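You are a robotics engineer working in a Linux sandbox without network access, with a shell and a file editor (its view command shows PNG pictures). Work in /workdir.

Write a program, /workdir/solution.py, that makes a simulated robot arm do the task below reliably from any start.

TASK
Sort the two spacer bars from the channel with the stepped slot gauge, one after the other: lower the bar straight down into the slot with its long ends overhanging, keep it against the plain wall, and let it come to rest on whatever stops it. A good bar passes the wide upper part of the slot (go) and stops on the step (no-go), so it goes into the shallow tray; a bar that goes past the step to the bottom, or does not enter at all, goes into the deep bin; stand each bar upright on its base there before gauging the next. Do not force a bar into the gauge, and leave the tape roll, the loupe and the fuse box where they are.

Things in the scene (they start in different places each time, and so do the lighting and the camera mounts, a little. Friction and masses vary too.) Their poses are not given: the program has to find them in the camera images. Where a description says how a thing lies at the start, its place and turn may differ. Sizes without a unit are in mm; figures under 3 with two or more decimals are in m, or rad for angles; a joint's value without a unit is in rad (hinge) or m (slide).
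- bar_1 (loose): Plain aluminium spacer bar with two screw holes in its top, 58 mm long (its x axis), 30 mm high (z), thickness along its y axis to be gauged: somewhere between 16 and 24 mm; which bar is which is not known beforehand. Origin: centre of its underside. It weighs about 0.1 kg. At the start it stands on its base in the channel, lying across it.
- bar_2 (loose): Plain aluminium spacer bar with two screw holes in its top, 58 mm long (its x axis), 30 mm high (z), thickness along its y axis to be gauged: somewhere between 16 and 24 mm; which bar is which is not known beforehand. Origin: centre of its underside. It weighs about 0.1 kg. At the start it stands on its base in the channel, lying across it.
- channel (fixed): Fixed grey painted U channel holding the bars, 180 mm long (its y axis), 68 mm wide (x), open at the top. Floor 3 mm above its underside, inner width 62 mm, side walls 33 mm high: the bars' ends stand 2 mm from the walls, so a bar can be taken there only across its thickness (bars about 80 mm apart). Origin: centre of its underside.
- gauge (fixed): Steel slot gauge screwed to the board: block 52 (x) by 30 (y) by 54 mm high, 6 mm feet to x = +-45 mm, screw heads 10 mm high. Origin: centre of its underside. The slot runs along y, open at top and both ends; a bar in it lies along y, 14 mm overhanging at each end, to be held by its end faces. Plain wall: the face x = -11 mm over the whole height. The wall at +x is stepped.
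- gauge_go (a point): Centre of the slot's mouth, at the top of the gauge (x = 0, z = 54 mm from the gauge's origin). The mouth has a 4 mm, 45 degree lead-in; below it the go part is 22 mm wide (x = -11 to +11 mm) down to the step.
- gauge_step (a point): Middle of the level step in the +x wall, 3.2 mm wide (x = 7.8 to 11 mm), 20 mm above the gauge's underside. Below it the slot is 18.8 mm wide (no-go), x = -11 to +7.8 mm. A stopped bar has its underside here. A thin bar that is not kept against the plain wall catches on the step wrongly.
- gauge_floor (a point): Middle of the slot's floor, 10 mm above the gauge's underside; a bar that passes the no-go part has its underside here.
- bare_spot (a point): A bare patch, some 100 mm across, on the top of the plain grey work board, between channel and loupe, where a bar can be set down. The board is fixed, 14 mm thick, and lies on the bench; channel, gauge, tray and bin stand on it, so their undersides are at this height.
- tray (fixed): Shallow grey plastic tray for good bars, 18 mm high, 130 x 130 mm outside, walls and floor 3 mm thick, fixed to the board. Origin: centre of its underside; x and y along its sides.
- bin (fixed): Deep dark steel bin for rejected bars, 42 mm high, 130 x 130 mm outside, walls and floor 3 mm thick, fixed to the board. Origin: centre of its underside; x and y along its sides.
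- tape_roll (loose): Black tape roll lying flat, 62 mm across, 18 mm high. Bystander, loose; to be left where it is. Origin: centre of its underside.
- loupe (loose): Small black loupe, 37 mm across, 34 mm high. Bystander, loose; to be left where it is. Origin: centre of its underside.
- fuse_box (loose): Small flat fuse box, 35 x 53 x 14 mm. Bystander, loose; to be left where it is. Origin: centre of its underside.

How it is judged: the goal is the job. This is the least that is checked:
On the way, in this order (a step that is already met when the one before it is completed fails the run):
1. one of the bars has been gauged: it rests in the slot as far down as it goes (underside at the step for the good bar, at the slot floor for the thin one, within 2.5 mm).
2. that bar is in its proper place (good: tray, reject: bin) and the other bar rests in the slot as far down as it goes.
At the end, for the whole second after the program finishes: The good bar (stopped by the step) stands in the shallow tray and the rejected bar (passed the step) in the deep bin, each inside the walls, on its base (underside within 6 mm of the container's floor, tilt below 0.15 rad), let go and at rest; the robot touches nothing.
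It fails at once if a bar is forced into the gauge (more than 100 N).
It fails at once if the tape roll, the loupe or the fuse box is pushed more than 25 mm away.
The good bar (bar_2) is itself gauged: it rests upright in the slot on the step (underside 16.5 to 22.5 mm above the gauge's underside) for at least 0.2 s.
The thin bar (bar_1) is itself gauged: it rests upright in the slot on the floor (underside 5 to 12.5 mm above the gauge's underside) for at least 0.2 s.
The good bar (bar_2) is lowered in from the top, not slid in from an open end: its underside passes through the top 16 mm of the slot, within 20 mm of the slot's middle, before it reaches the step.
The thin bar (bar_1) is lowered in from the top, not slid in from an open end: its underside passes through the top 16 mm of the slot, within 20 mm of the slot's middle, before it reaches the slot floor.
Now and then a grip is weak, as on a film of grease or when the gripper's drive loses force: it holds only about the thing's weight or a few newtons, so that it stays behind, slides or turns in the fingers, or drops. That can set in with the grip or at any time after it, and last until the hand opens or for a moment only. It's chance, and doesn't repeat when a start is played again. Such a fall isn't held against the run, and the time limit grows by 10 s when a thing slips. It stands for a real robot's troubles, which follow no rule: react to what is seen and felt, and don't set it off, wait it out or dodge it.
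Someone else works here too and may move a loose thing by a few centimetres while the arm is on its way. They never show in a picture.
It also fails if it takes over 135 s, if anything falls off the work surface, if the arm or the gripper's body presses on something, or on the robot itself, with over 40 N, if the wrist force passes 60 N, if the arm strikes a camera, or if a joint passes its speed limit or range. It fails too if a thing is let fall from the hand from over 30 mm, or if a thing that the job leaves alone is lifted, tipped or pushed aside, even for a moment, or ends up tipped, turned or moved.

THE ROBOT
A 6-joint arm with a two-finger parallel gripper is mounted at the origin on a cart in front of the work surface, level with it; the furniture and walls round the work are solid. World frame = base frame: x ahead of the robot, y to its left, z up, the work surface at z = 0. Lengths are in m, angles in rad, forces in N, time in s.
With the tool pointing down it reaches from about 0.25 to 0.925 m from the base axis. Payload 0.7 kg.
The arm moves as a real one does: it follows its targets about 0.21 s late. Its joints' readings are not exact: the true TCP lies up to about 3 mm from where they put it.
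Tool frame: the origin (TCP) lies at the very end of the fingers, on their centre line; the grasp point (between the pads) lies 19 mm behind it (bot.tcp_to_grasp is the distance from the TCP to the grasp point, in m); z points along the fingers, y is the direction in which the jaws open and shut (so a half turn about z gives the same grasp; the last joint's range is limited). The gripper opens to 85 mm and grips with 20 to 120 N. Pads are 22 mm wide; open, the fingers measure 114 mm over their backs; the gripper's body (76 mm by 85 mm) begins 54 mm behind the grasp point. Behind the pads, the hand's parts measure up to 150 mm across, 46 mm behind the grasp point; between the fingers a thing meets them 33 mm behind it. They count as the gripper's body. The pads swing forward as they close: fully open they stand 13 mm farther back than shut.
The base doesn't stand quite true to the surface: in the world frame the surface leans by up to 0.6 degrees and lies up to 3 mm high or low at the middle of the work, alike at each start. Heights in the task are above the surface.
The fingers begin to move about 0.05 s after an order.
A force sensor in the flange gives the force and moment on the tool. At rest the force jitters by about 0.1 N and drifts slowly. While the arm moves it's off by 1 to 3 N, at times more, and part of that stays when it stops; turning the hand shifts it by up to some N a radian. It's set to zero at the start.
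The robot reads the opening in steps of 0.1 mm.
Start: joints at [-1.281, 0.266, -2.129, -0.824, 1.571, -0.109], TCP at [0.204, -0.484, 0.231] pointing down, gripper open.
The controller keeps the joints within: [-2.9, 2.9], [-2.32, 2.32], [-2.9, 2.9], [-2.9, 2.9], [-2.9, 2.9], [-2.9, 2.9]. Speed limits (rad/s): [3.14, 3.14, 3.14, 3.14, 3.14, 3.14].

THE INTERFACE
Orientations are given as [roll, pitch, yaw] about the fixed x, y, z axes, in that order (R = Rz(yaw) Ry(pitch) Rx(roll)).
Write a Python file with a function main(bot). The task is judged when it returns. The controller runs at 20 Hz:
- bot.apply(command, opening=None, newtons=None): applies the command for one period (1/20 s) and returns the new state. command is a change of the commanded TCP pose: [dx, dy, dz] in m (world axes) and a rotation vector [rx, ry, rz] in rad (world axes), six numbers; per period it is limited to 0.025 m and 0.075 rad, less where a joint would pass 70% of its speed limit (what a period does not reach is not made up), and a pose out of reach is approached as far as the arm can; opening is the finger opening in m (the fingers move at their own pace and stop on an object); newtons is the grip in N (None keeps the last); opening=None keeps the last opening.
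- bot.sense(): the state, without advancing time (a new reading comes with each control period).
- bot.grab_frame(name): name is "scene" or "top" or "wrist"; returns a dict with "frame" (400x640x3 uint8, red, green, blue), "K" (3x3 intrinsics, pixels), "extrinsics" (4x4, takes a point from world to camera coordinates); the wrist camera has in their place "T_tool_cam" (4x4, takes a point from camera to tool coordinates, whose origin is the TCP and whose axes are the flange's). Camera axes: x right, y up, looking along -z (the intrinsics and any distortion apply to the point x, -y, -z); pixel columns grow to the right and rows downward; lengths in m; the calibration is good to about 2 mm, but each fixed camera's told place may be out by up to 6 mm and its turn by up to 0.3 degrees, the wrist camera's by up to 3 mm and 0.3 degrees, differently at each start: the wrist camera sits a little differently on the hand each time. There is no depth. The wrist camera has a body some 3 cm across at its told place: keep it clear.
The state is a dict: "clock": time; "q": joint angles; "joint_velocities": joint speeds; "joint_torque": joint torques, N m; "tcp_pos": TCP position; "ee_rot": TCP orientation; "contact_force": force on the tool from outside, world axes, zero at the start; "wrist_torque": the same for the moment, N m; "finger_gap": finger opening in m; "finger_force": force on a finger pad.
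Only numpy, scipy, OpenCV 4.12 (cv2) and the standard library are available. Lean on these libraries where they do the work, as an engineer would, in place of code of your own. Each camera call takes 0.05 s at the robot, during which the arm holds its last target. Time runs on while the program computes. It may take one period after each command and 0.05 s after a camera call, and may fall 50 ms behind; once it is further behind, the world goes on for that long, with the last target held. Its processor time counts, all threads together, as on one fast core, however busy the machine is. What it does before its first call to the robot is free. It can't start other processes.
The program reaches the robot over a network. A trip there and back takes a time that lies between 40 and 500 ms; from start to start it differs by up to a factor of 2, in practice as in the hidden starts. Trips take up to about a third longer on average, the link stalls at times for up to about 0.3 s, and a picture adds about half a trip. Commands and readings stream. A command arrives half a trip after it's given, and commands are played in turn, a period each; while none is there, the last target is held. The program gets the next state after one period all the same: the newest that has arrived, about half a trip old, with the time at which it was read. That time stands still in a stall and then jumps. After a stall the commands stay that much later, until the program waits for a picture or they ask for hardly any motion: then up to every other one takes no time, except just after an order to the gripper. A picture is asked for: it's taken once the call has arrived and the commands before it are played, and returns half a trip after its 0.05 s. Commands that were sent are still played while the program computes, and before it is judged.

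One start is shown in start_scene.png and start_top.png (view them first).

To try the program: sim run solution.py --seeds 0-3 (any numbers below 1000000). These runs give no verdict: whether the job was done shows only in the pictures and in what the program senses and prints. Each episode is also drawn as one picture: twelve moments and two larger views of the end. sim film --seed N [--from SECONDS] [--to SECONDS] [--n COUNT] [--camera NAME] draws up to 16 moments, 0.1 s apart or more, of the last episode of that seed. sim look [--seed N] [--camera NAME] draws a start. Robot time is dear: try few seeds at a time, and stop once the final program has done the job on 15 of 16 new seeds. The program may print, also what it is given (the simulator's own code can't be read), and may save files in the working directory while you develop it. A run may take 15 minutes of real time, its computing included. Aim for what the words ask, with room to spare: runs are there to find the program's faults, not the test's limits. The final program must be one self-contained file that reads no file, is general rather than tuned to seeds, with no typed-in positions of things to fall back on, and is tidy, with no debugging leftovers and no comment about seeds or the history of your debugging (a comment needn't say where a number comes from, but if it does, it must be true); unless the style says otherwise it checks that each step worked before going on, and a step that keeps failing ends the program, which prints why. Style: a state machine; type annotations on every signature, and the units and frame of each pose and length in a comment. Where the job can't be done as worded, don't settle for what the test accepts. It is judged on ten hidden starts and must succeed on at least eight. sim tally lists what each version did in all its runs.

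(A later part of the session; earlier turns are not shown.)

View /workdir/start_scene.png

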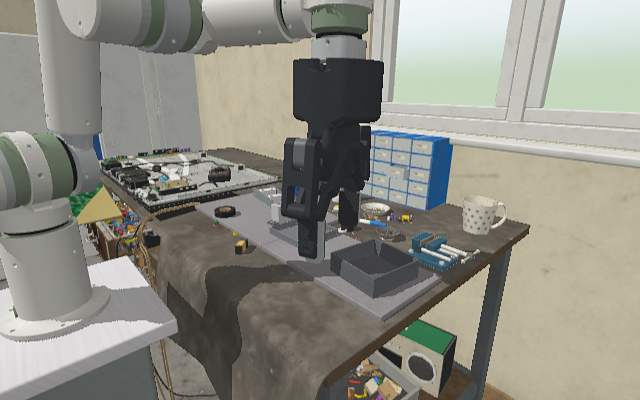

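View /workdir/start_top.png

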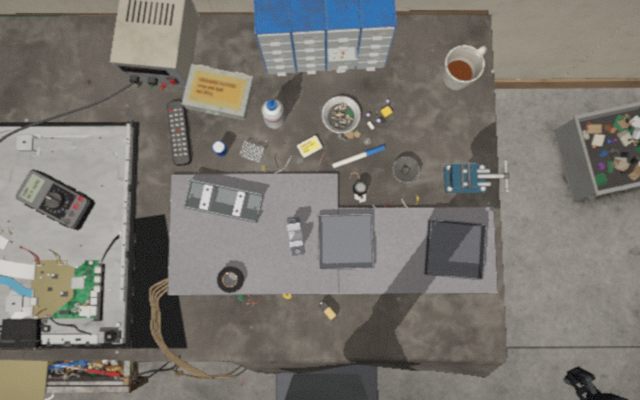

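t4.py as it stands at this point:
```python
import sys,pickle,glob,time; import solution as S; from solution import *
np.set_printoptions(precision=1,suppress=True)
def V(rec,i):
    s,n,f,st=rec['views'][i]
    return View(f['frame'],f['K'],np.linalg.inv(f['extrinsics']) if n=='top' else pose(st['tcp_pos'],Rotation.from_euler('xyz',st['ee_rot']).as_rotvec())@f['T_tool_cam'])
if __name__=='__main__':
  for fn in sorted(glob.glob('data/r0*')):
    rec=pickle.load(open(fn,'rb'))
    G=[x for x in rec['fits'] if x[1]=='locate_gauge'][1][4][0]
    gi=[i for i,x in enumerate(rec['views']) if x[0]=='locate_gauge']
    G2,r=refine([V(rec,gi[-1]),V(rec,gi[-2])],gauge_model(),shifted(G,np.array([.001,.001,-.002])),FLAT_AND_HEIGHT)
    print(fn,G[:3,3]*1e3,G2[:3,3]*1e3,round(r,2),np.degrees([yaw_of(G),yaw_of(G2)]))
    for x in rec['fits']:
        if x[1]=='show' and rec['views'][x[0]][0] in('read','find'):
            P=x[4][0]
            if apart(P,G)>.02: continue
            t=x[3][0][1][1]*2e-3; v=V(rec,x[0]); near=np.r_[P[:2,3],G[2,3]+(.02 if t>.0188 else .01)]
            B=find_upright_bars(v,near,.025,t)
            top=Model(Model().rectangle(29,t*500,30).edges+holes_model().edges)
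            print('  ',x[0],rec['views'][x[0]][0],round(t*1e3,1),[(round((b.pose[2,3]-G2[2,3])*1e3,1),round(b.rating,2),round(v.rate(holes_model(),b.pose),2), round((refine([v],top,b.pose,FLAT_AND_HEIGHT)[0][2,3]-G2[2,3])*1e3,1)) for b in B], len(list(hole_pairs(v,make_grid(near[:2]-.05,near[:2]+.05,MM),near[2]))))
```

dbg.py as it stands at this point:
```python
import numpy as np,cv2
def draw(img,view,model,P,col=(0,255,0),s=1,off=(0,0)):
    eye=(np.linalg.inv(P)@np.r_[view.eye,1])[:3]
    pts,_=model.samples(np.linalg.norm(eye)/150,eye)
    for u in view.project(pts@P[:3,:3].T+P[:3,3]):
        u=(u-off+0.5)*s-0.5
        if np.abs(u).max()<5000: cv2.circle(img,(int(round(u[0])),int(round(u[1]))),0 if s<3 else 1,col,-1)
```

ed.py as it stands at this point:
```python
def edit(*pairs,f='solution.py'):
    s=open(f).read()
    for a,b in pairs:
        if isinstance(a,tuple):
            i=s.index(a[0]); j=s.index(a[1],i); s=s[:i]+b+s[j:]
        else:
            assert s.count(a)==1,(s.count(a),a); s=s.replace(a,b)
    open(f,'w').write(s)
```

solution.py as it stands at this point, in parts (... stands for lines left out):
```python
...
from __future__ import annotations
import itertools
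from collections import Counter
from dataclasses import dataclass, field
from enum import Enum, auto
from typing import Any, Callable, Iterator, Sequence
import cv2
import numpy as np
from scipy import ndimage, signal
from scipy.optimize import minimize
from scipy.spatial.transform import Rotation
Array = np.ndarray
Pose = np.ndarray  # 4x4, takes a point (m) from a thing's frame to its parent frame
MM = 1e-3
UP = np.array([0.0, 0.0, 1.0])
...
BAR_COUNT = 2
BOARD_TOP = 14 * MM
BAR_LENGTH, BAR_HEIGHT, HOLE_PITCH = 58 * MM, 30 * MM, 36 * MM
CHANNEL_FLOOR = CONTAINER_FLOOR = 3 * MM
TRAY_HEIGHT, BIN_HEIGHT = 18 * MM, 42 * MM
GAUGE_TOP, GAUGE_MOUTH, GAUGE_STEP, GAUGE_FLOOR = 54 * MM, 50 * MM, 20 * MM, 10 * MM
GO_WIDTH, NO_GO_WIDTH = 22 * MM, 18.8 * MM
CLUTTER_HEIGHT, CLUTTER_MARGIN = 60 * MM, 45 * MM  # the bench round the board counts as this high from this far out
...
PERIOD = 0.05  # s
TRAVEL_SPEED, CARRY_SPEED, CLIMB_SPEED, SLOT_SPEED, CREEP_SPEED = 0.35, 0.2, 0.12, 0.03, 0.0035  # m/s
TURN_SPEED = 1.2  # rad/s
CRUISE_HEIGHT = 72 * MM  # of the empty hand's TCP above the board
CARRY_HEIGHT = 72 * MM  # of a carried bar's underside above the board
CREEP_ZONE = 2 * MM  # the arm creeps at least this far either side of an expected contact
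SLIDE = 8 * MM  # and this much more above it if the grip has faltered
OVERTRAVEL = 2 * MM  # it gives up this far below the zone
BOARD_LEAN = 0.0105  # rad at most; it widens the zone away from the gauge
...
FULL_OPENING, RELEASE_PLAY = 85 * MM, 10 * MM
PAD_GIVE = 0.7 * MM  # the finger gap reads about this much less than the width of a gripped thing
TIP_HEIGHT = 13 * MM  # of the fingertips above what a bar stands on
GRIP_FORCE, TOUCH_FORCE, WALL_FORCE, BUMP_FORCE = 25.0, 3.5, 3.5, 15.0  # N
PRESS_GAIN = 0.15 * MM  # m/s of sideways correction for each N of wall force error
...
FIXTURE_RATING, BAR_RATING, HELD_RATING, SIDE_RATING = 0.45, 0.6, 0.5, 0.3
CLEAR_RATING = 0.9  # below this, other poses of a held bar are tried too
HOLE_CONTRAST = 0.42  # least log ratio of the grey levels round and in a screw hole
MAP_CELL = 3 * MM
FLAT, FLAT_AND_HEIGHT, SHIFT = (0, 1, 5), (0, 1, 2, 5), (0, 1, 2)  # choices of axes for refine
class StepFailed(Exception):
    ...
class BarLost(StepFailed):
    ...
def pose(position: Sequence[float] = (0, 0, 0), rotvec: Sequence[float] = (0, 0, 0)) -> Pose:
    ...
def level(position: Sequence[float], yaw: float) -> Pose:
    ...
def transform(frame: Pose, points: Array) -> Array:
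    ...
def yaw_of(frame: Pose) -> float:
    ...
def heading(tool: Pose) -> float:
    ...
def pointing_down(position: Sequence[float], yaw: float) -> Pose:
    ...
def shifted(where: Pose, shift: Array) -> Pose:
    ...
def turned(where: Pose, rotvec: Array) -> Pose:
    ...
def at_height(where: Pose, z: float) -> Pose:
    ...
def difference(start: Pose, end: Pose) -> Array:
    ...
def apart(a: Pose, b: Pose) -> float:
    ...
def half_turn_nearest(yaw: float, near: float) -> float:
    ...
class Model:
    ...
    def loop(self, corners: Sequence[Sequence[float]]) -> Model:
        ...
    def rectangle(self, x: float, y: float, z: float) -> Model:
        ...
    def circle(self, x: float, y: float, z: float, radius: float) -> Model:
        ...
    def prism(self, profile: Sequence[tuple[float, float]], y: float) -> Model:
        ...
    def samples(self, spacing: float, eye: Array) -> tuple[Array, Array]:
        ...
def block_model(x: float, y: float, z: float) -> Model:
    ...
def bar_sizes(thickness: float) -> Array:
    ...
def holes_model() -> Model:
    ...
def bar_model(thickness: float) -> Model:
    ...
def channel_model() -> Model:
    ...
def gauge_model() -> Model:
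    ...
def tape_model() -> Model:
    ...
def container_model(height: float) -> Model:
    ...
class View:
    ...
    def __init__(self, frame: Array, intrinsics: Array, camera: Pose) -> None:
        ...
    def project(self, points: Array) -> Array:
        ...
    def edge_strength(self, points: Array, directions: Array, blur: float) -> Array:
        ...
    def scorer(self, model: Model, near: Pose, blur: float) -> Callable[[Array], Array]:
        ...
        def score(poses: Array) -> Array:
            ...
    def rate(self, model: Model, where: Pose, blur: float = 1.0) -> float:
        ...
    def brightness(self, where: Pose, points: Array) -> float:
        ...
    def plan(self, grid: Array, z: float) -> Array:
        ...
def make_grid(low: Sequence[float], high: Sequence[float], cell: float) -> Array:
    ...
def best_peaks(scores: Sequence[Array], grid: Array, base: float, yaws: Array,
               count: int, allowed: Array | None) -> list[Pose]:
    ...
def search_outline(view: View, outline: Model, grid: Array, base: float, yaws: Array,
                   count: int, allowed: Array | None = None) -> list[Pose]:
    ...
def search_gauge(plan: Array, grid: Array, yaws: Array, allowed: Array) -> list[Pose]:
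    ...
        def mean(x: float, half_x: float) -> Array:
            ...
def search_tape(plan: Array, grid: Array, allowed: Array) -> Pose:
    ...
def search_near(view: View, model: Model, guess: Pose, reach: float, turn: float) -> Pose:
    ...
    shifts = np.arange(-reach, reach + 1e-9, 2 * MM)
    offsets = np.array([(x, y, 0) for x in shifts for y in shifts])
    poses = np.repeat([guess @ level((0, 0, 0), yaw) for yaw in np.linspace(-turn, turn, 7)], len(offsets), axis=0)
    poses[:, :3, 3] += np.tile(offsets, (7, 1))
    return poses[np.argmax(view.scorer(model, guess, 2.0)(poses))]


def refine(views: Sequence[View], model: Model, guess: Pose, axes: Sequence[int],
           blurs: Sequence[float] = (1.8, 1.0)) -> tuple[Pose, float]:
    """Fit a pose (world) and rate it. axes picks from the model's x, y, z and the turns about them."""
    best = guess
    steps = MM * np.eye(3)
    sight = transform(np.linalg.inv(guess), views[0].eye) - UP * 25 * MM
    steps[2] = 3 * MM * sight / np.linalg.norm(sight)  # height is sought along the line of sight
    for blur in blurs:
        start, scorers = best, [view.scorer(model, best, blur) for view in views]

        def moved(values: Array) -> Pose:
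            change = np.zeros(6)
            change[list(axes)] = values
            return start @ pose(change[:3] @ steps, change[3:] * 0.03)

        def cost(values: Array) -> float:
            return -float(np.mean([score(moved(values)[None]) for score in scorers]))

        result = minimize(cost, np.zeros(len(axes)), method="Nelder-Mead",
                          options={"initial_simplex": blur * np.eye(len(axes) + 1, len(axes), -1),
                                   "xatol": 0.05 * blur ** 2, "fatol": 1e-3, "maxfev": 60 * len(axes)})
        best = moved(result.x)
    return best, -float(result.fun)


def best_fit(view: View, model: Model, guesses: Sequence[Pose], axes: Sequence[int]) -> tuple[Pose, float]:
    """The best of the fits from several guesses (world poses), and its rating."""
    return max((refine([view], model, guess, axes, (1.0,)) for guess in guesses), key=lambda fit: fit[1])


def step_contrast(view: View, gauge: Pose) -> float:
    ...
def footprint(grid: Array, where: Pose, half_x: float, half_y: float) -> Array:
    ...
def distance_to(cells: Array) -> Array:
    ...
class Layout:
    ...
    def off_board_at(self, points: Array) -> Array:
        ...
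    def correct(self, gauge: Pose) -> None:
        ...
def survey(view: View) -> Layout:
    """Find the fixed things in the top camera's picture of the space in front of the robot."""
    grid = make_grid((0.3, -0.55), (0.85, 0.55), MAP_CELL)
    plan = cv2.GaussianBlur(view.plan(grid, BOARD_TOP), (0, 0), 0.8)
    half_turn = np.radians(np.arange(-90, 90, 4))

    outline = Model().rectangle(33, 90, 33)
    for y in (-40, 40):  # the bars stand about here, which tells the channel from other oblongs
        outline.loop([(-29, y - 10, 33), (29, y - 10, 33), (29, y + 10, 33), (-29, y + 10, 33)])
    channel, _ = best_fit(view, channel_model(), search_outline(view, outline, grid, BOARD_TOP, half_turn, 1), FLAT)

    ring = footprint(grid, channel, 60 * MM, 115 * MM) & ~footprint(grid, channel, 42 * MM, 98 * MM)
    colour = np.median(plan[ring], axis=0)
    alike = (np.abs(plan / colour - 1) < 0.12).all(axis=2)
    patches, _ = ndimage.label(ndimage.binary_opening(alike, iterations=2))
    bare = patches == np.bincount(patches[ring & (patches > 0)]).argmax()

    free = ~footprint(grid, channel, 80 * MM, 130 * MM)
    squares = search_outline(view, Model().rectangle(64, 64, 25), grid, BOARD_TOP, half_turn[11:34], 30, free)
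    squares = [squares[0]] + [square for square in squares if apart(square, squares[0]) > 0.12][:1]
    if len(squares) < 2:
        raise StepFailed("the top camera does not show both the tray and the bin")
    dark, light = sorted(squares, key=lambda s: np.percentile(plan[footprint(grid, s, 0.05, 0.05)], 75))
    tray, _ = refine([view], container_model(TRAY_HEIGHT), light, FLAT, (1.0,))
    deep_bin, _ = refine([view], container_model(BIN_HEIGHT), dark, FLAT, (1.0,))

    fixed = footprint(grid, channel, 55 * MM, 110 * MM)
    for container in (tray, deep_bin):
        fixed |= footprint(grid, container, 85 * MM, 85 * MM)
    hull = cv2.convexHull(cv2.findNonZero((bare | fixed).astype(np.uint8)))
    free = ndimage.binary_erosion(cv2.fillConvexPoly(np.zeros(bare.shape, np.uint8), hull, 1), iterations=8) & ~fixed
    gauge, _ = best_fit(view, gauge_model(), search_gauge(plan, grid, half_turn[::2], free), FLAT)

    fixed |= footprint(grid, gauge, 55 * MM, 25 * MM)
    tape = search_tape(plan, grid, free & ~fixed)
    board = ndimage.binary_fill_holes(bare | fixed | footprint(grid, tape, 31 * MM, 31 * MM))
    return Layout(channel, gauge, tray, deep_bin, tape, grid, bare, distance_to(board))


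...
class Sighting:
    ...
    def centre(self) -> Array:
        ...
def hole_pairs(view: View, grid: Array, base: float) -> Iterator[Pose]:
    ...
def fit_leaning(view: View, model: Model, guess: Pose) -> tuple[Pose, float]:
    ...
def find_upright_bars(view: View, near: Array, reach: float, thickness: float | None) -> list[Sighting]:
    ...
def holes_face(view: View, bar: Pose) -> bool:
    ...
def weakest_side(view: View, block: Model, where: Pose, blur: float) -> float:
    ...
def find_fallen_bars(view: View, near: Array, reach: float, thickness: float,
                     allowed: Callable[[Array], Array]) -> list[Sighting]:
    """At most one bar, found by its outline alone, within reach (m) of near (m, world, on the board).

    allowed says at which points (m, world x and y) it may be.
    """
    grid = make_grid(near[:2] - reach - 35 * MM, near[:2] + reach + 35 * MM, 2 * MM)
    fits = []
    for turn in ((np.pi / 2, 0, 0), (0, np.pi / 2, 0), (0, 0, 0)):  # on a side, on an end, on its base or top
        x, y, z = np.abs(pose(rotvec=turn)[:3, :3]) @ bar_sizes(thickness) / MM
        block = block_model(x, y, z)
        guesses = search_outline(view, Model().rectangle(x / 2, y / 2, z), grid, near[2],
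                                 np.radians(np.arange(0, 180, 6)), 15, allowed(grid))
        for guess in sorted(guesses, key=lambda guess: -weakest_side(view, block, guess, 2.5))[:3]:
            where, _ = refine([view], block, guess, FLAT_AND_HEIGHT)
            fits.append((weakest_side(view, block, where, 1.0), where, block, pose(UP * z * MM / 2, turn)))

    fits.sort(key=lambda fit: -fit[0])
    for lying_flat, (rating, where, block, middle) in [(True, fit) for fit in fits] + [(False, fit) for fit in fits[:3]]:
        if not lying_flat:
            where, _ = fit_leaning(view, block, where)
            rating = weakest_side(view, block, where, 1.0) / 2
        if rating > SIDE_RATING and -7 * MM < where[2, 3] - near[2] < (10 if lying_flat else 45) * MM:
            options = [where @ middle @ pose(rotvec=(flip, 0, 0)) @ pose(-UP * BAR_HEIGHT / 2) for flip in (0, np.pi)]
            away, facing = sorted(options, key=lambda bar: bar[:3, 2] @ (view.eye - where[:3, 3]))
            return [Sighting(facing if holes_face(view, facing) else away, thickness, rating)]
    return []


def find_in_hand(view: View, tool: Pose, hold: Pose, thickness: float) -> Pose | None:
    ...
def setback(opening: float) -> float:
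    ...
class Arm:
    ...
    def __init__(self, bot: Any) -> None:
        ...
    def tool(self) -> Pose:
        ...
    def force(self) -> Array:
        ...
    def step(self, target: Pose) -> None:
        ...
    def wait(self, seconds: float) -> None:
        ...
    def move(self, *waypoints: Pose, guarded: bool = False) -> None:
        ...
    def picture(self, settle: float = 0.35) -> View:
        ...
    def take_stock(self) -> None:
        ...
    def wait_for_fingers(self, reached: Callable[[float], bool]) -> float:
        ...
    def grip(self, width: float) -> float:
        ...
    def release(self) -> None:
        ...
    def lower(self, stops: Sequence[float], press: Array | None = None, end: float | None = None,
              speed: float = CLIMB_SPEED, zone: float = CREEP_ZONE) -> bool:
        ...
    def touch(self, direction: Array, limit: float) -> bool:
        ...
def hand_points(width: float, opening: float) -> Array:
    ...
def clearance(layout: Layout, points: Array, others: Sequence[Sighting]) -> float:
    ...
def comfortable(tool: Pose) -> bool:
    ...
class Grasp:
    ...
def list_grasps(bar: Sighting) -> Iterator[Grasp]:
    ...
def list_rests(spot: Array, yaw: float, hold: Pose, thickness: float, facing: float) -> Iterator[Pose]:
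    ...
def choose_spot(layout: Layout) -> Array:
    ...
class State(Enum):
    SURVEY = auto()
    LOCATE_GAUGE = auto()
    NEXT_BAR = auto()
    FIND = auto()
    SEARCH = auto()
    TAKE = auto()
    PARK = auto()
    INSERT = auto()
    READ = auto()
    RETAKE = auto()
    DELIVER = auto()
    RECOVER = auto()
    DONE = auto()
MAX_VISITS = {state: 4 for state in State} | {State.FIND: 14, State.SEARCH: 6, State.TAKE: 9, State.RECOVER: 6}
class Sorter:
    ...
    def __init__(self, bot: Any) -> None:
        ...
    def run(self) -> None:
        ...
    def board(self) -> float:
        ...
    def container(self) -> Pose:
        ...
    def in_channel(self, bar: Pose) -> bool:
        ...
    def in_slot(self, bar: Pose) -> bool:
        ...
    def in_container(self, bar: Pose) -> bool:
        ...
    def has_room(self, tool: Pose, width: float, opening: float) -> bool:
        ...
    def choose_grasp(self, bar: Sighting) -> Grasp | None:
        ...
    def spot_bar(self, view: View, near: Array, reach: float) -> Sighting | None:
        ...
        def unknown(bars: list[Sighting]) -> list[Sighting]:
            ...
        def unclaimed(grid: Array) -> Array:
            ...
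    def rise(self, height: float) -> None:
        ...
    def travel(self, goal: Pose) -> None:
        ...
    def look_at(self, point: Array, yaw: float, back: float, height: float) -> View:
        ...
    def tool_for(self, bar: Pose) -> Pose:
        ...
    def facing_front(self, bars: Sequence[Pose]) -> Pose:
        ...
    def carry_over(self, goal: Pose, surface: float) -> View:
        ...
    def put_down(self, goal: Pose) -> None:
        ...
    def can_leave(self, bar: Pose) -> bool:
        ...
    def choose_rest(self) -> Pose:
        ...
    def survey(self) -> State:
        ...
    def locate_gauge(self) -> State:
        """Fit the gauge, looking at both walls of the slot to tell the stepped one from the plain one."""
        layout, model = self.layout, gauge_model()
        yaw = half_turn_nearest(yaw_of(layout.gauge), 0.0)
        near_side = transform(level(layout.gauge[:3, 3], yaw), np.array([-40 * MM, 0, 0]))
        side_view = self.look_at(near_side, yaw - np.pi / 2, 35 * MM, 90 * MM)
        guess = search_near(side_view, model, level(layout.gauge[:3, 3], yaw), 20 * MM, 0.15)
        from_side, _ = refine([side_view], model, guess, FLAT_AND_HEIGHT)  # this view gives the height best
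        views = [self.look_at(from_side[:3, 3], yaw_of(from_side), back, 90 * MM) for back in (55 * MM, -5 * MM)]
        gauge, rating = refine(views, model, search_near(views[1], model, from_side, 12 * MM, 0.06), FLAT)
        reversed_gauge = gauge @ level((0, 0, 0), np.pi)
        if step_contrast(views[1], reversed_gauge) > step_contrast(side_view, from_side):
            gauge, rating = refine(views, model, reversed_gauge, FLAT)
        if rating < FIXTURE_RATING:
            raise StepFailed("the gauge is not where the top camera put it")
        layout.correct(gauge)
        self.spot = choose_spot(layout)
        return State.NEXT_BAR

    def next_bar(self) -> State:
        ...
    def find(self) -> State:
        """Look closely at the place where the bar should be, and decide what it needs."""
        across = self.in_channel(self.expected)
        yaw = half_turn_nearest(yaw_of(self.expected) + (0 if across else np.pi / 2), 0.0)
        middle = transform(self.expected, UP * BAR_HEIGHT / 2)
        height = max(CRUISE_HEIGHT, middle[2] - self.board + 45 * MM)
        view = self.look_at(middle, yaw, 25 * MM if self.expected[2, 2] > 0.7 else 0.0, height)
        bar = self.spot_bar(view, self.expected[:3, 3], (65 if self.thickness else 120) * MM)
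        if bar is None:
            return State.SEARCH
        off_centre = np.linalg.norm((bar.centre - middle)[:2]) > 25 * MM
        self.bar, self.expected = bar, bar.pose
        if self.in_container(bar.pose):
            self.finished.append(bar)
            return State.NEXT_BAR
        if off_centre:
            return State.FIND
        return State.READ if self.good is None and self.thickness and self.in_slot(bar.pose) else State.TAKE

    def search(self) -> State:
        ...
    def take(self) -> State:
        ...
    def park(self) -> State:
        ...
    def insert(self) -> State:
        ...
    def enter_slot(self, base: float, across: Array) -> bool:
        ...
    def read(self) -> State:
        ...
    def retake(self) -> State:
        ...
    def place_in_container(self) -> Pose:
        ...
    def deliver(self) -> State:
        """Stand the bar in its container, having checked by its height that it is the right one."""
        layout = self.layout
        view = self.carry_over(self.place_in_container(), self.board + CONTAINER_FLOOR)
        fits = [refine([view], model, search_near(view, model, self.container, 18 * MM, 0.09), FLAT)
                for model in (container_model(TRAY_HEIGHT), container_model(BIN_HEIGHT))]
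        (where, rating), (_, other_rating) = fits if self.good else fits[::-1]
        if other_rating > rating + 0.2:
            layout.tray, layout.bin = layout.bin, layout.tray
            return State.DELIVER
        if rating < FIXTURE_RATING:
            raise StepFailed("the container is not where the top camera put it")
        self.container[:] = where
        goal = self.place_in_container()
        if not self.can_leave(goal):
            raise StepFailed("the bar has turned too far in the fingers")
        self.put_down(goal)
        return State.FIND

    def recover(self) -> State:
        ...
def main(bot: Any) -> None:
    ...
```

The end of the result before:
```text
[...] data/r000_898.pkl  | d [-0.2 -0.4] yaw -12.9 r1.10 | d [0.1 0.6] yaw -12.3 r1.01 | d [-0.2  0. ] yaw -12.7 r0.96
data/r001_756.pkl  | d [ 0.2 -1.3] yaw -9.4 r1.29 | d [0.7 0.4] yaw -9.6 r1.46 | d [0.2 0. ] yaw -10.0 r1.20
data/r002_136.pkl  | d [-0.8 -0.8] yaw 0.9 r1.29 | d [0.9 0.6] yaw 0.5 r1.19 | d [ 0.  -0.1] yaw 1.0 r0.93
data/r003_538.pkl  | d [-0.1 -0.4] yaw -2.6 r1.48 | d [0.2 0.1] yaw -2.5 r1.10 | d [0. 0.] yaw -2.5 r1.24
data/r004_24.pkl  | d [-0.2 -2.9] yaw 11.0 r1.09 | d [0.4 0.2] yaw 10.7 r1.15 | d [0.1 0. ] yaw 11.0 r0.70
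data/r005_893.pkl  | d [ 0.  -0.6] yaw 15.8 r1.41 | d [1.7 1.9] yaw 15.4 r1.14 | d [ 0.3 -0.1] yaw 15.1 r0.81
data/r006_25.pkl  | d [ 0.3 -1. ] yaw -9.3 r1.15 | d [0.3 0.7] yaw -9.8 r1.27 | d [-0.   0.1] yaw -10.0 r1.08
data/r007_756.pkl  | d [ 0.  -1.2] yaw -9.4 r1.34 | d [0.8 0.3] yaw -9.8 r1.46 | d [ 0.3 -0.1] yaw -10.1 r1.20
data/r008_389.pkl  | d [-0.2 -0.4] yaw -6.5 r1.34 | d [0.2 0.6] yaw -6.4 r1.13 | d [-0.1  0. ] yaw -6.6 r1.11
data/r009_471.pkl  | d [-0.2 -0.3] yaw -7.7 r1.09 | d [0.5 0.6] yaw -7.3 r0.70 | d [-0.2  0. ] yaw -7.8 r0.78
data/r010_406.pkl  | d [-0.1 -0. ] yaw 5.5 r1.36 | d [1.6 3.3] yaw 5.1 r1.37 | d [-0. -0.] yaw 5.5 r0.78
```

```bash
cd /workdir; python3 - <<'E'
from t4 import *
from dbg import draw
rec=pickle.load(open(glob.glob('data/r009*')[0],'rb'))
L=survey(V(rec,0)); L.correct([x for x in rec['fits'] if x[1]=='locate_gauge'][1][4][0]); O=[]
S.SIDE_RATING=.05
for i in (16,17,18,7):
    v=V(rec,i); near=np.r_[rec['views'][i][3]['tcp_pos'][:2],L.gauge[2,3]]
    B=find_fallen_bars(v,near,.1,.0205,lambda g:(L.off_board_at(g)<.01)&~footprint(g,L.gauge,.03,.012))
    o=cv2.convertScaleAbs(v.image[...,::-1],alpha=1.2); draw(o,v,bar_model(.0205),B[0].pose,(0,0,255)); O.append(o)
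cv2.imwrite('m.png',np.vstack([np.hstack(O[:2]),np.hstack(O[2:])]))
E
```

View /workdir/m.png

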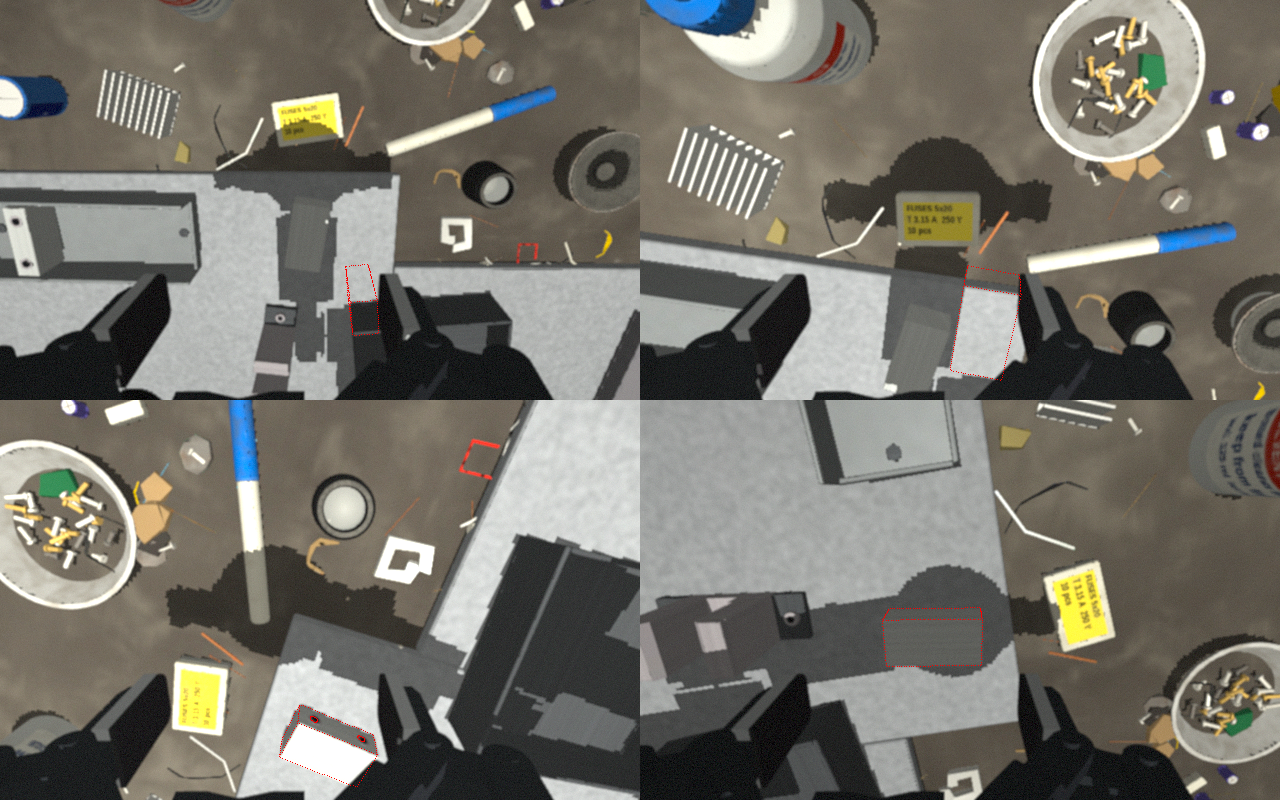

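```bash
cd /workdir; python3 - <<'E'
from ed import edit
edit(
('''            fits.append((weakest_side(view, block, where, 1.0), where, block, pose(UP * z * MM / 2, turn)))
''','''            if view.brightness(where, [(along * x, 0, z) for along in (-0.3, 0, 0.3)]) > too_dark:
                fits.append((weakest_side(view, block, where, 1.0), where, block, pose(UP * z * MM / 2, turn)))
'''),
("    fits = []\n    for turn in ((np.pi / 2","    too_dark = 0.22 * np.percentile(view.image[::4, ::4], 90)  # for aluminium, even in shadow\n    fits = []\n    for turn in ((np.pi / 2"),
(("        gauge, rating = refine(views, model, search_near","        if rating < FIXTURE_RATING:\n            raise StepFailed(\"the gauge"),
'''        fits = [refine([view], model, search_near(view, model, from_side, 12 * MM, 0.06), FLAT) for view in views]
        half_turn = level((0, 0, 0), np.pi)
        if step_contrast(views[1], fits[1][0] @ half_turn) > step_contrast(side_view, from_side):
            fits = [refine([view], model, fit[0] @ half_turn, FLAT) for view, fit in zip(views, fits)]
        (first, rating), (second, _) = sorted(fits, key=lambda fit: -fit[1])
        change = difference(first, second) / 2
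        agree = np.linalg.norm(change[:3]) < 2.5 * MM and abs(change[5]) < 0.012
        gauge = shifted(turned(first, change[3:]), change[:3]) if agree else first
'''),
(("        across = self.in_channel(self.expected)","        bar = self.spot_bar(view, self.expected"),'''        lying = abs(self.expected[2, 2]) < 0.7
        if lying:  # face the side that may have the holes
            yaw = np.arctan2(self.expected[1, 2], self.expected[0, 2])
        else:  # hold the jaws as they will grip
            yaw = yaw_of(self.expected) + (0 if self.in_channel(self.expected) else np.pi / 2)
        middle = transform(self.expected, UP * BAR_HEIGHT / 2)
        height = max(CRUISE_HEIGHT, middle[2] - self.board + 45 * MM)
        view = self.look_at(middle, half_turn_nearest(yaw, 0.0), 0.0 if lying else 25 * MM, height)
'''),
("        off_centre = np.linalg.norm((bar.centre - middle)[:2]) > 25 * MM\n","""        sight = view.eye - bar.centre
        poor_view = (np.linalg.norm((bar.centre - middle)[:2]) > 25 * MM
                     or abs(bar.pose[:3, 2] @ sight) < 0.22 * np.linalg.norm(sight))
"""),
("        if off_centre:","        if poor_view:"),
("def refine(views: Sequence[View], model","def refine(view: View, model"),
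("views[0].eye) - UP","view.eye) - UP"),
("start, scorers = best, [view.scorer(model, best, blur) for view in views]","start, score = best, view.scorer(model, best, blur)"),
("-float(np.mean([score(moved(values)[None]) for score in scorers]))","-float(score(moved(values)[None])[0])"),
)
s=open('solution.py').read().replace("refine([view], ","refine(view, ").replace("refine([side_view], ","refine(side_view, ");open('solution.py','w').write(s)
E
(cat solution.py devtail.py sab.py; cat <<'E'
import random
_s=Sorter.survey
def s2(self):
    r=_s(self); k=self.layout.tray[1,3]>self.layout.bin[1,3]
    if k: stage('deliver',1,lambda s:np.r_[s.layout.bin[:2,3]+[.01,0],.03],0.6,1.2)
    else: stage('insert',2,lambda s:np.r_[(s.layout.gauge[:2,3]+s.spot[:2])/2+[.01,.04],.01],0.42,0.3)
    return r
Sorter.survey=s2
E
) > dev.py; sim run dev.py --seeds 3,12,5,7
```

```text
seed 3: ran (97.71 s, 2.98 s of it while the program computed)
  peaks (forces smoothed over 0.04 s; joint_speed as a share of its limit): {'wrist_N': 18.79, 'joint_speed': 0.49}
  printed:
    The bar (20.5 mm) is on the step: good.
    staged drop at 70.4583
    INSERT failed: staged.
    The bar (17.2 mm) passed the step: reject.
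    Both bars are gauged and sorted.
    survey@0.0 locate_gauge@1.4 [1.01 [528.   78.7  15.7] -8.2] [1.07 [525.7  76.6  15.7] -7.8] [0.69 [526.4  77.4  15.7] -7.1] (step 0.91) (step 2.64) next_bar@8.5
    find@8.5 (bar 1.13 t20.0 d[-1.6  3.5 -0.3] z2.7 up1) take@10.1 (gap 19.8 F27) park@12.1 (hand 0.80 d[-2.1 -0.7  2. ] -1.2) (low True [-0.1])
    find@19.1 (bar 1.08 t20.5 d[0.1 4.4 1.1] z1.1 up1) take@22.3 (gap 57.4 F29)
    insert@24.4 (hand 1.24 d[-0.1 -0.7  2.8] -0.0) (low True [-0.6]) (low True [-0.7]) (low False [-9.4]) (wall True 0.6) (low True [-0.6  9.4]) read@38.1 (bar 0.76 t20.5 d[1.1 0.1 0.7] z20.0 up1) retake@39.0 (gap 57.4 F27)
    deliver@39.5 (hand 1.23 d[ 0.  -0.   1.3] 2.5) [0.92 [ 492.2 -313.5   15.7] -7.2] [0.60 [ 497.3 -308.4   15.7] -7.1] (low True [2.6])
    find@47.3 (bar 1.19 t20.5 d[ 1.  -1.6  3.5] z6.5 up1) next_bar@49.3
    find@49.3 (bar 1.04 t17.0 d[-0.5  0.3 -1.4] z2.9 up1) take@52.1 (gap 16.5 F28) park@54.1 (hand 0.77 d[-2.  -0.6  2. ] -1.1) (low True [0.5])
    find@60.9 (bar 1.05 t17.2 d[-0.6  4.5  0.7] z0.7 up1) take@64.1 (gap 57.4 F29) recover@70.5
    find@70.5 (bar 1.12 t17.2 d[ 4.4 -1.5  1.1] z1.1 up1) take@72.1 (gap 57.4 F29)
    insert@74.1 (hand 1.28 d[-3.  -0.7  3.2] 0.0) (low False [-9.4]) (wall True 2.1) (low True [-10.4  -0.4]) read@86.2 (bar 0.73 t17.2 d[ 0.9 -0.1  1.2] z10.7 up1) retake@87.1 (gap 57.4 F28)
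    deliver@87.6 (hand 1.33 d[-1.   0.3  1.1] -0.0) [0.81 [513.4 -69.8  15.7] 5.1] [1.08 [512.1 -63.4  15.7] 5.2] (low True [1.5])
    find@94.1 (bar 1.57 t17.2 d[ 1.1 -0.5  2.2] z5.2 up1) next_bar@96.2 end 96.1667
    data/r011_471.pkl
seed 12: ran (98.27 s, 3.26 s of it while the program computed)
  peaks (forces smoothed over 0.04 s; joint_speed as a share of its limit): {'wrist_N': 17.45, 'joint_speed': 0.45}
  printed:
    The bar (20.3 mm) is on the step: good.
    staged drop at 42.1167
    DELIVER failed: staged.
    Stopped: PARK was tried too often; last trouble: staged.
    survey@0.0 locate_gauge@1.3 [1.62 [481.  111.8  16.1] -2.0] [1.52 [479.3 109.8  16.1] -1.6] [1.18 [479.8 111.3  16.1] -1.6] (step 0.59) (step 3.65) next_bar@8.9
    find@8.9 (bar 1.46 t21.0 d[-1.7  2.6  1.1] z4.1 up1) take@10.5 (gap 19.7 F28) park@12.6 (hand 1.01 d[-0.1 -0.8  1.2] 0.0) (low True [1.5])
    find@19.3 (bar 1.65 t20.4 d[-0.4  0.9  0.8] z0.8 up1) take@22.6 (gap 57.4 F30)
    insert@24.7 (hand 1.57 d[ 0.1 -0.9  1.8] 0.0) (low False [-9.4]) (wall True 1.2) (low True [ 0.1 10.1]) read@35.3 (bar 0.96 t20.4 d[ 1.2 -0.   1.8] z21.9 up1) retake@36.2 (gap 57.4 F27) recover@42.1
    find@42.1 (bar 2.13 t20.4 d[ 7.3 -6.6 14.6] z14.6 up-0) take@44.3 (gap 29.1 F27) park@47.5 (hand 0.98 d[-3.  -0.2 -6. ] -19.3) (low True [9.6])
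    find@54.3 (bar 1.42 t20.4 d[ 9.4  4.6 -0.2] z10.0 up0) take@58.0 (gap 57.2 F28) park@62.6 (hand 2.23 d[-3.6 -1.5  2.6] 8.9) (low False [-5.])
    find@70.2 (bar 1.63 t20.4 d[ 2.   2.4 -0.7] z9.5 up0) take@75.4 (gap 57.1 F29) park@80.2 (hand 1.58 d[-2.2 -1.2  2.3] 0.0) (low True [-2.2])
    find@86.7 (bar 1.54 t20.4 d[ 2.3  2.8 -0.7] z9.5 up0) take@91.9 (gap 57.2 F29) end 96.6333
    data/r012_339.pkl
seed 5: ran (97.45 s, 2.87 s of it while the program computed)
  peaks (forces smoothed over 0.04 s; joint_speed as a share of its limit): {'wrist_N': 22.35, 'joint_speed': 0.46}
  printed:
    INSERT failed: the bar slipped out of the fingers.
    INSERT failed: the bar slipped out of the fingers.
    The bar (17.3 mm) passed the step: reject.
    The bar (20.5 mm) is on the step: good.
    Both bars are gauged and sorted.
    survey@0.0 locate_gauge@1.5 [1.66 [463.9  92.5  13.2] -4.6] [1.50 [465.   91.3  13.2] -4.3] [1.39 [465.5  92.2  13.2] -3.9] (step 0.54) (step 3.53) next_bar@9.2
    find@9.2 (bar 1.41 t17.0 d[-1.8  3.4 -2.2] z0.8 up1) take@10.9 (gap 16.6 F27) park@12.9 (hand 1.05 d[-0.4 -0.   0. ] -0.0) (low True [-0.4])
    find@20.0 (bar 1.58 t17.3 d[0.1 1.8 0.2] z0.2 up1) take@23.4 (gap 57.4 F30)
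    insert@25.5 recover@26.4
    find@26.4 (bar 1.52 t17.3 d[0.4 2.1 0.3] z0.3 up1) take@27.8 (gap 57.4 F29) recover@30.7
    find@30.7 (bar 1.58 t17.3 d[2.9 2.  0.4] z0.4 up1) take@32.1 (gap 57.4 F29)
    insert@34.2 (hand 1.58 d[-0.1 -0.   0.5] -0.0) (low False [-9.6]) (wall True 2.0) (low True [-10.1  -0.1]) read@46.9 (bar 1.25 t17.3 d[ 1.  -0.   0.6] z10.5 up1) retake@47.8 (gap 57.5 F27)
    deliver@48.4 (hand 1.76 d[-0.3 -0.1  0.6] 0.0) [0.90 [485.7 -48.2  13.2] 2.0] [1.23 [484.6 -41.7  13.2] 2.0] (low True [1.])
    find@55.2 (bar 1.74 t17.3 d[ 1.6 -0.5  1.5] z4.5 up1) next_bar@57.3
    find@57.3 (bar 1.55 t19.0 d[-1.  -0.9 -1.2] z1.0 up1) take@59.6 (gap 19.8 F27) park@61.6 (hand 1.19 d[-0.8  0.   0.3] -0.0) (low True [0.1])
    find@68.7 (bar 1.65 t20.5 d[0.9 0.1 1.2] z1.2 up1) take@72.0 (gap 57.4 F30)
    insert@74.0 (hand 1.61 d[ 0.3 -0.   2.5] -0.0) (low False [-9.5]) (wall True 1.1) (low True [-0. 10.]) read@84.2 (bar 1.20 t20.5 d[ 0.9 -0.1  1.5] z21.5 up1) retake@85.1 (gap 57.4 F27)
    deliver@85.7 (hand 1.69 d[ 0.5 -0.1  1.8] 2.6) [1.16 [ 531.7 -275.    13.2] 0.2] [0.55 [ 547.9 -272.3   13.2] -0.2] (low True [2.6])
    find@93.8 (bar 1.54 t20.5 d[ 1.2 -1.8  3.4] z6.4 up1) next_bar@95.9 end 95.9167
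    data/r013_354.pkl
seed 7: stopped at 46.77 s: the arm or the gripper's body pressed on something with over 40 N (gripper body on bin_c2) (46.77 s, 1.9 s of it while the program computed)
  peaks (forces smoothed over 0.04 s; joint_speed as a share of its limit): {'wrist_N': 42.42, 'joint_speed': 0.38}
  printed:
    The bar (20.5 mm) is on the step: good.
    staged drop at 42.475
    DELIVER failed: staged.
seed 3 drawn, picture: /workdir/pics/film_19_3.png
seed 5 drawn, picture: /workdir/pics/film_19_5.png
seed 7 drawn, picture: /workdir/pics/film_19_7.png
seed 12 drawn, picture: /workdir/pics/film_19_12.png
4 run
```

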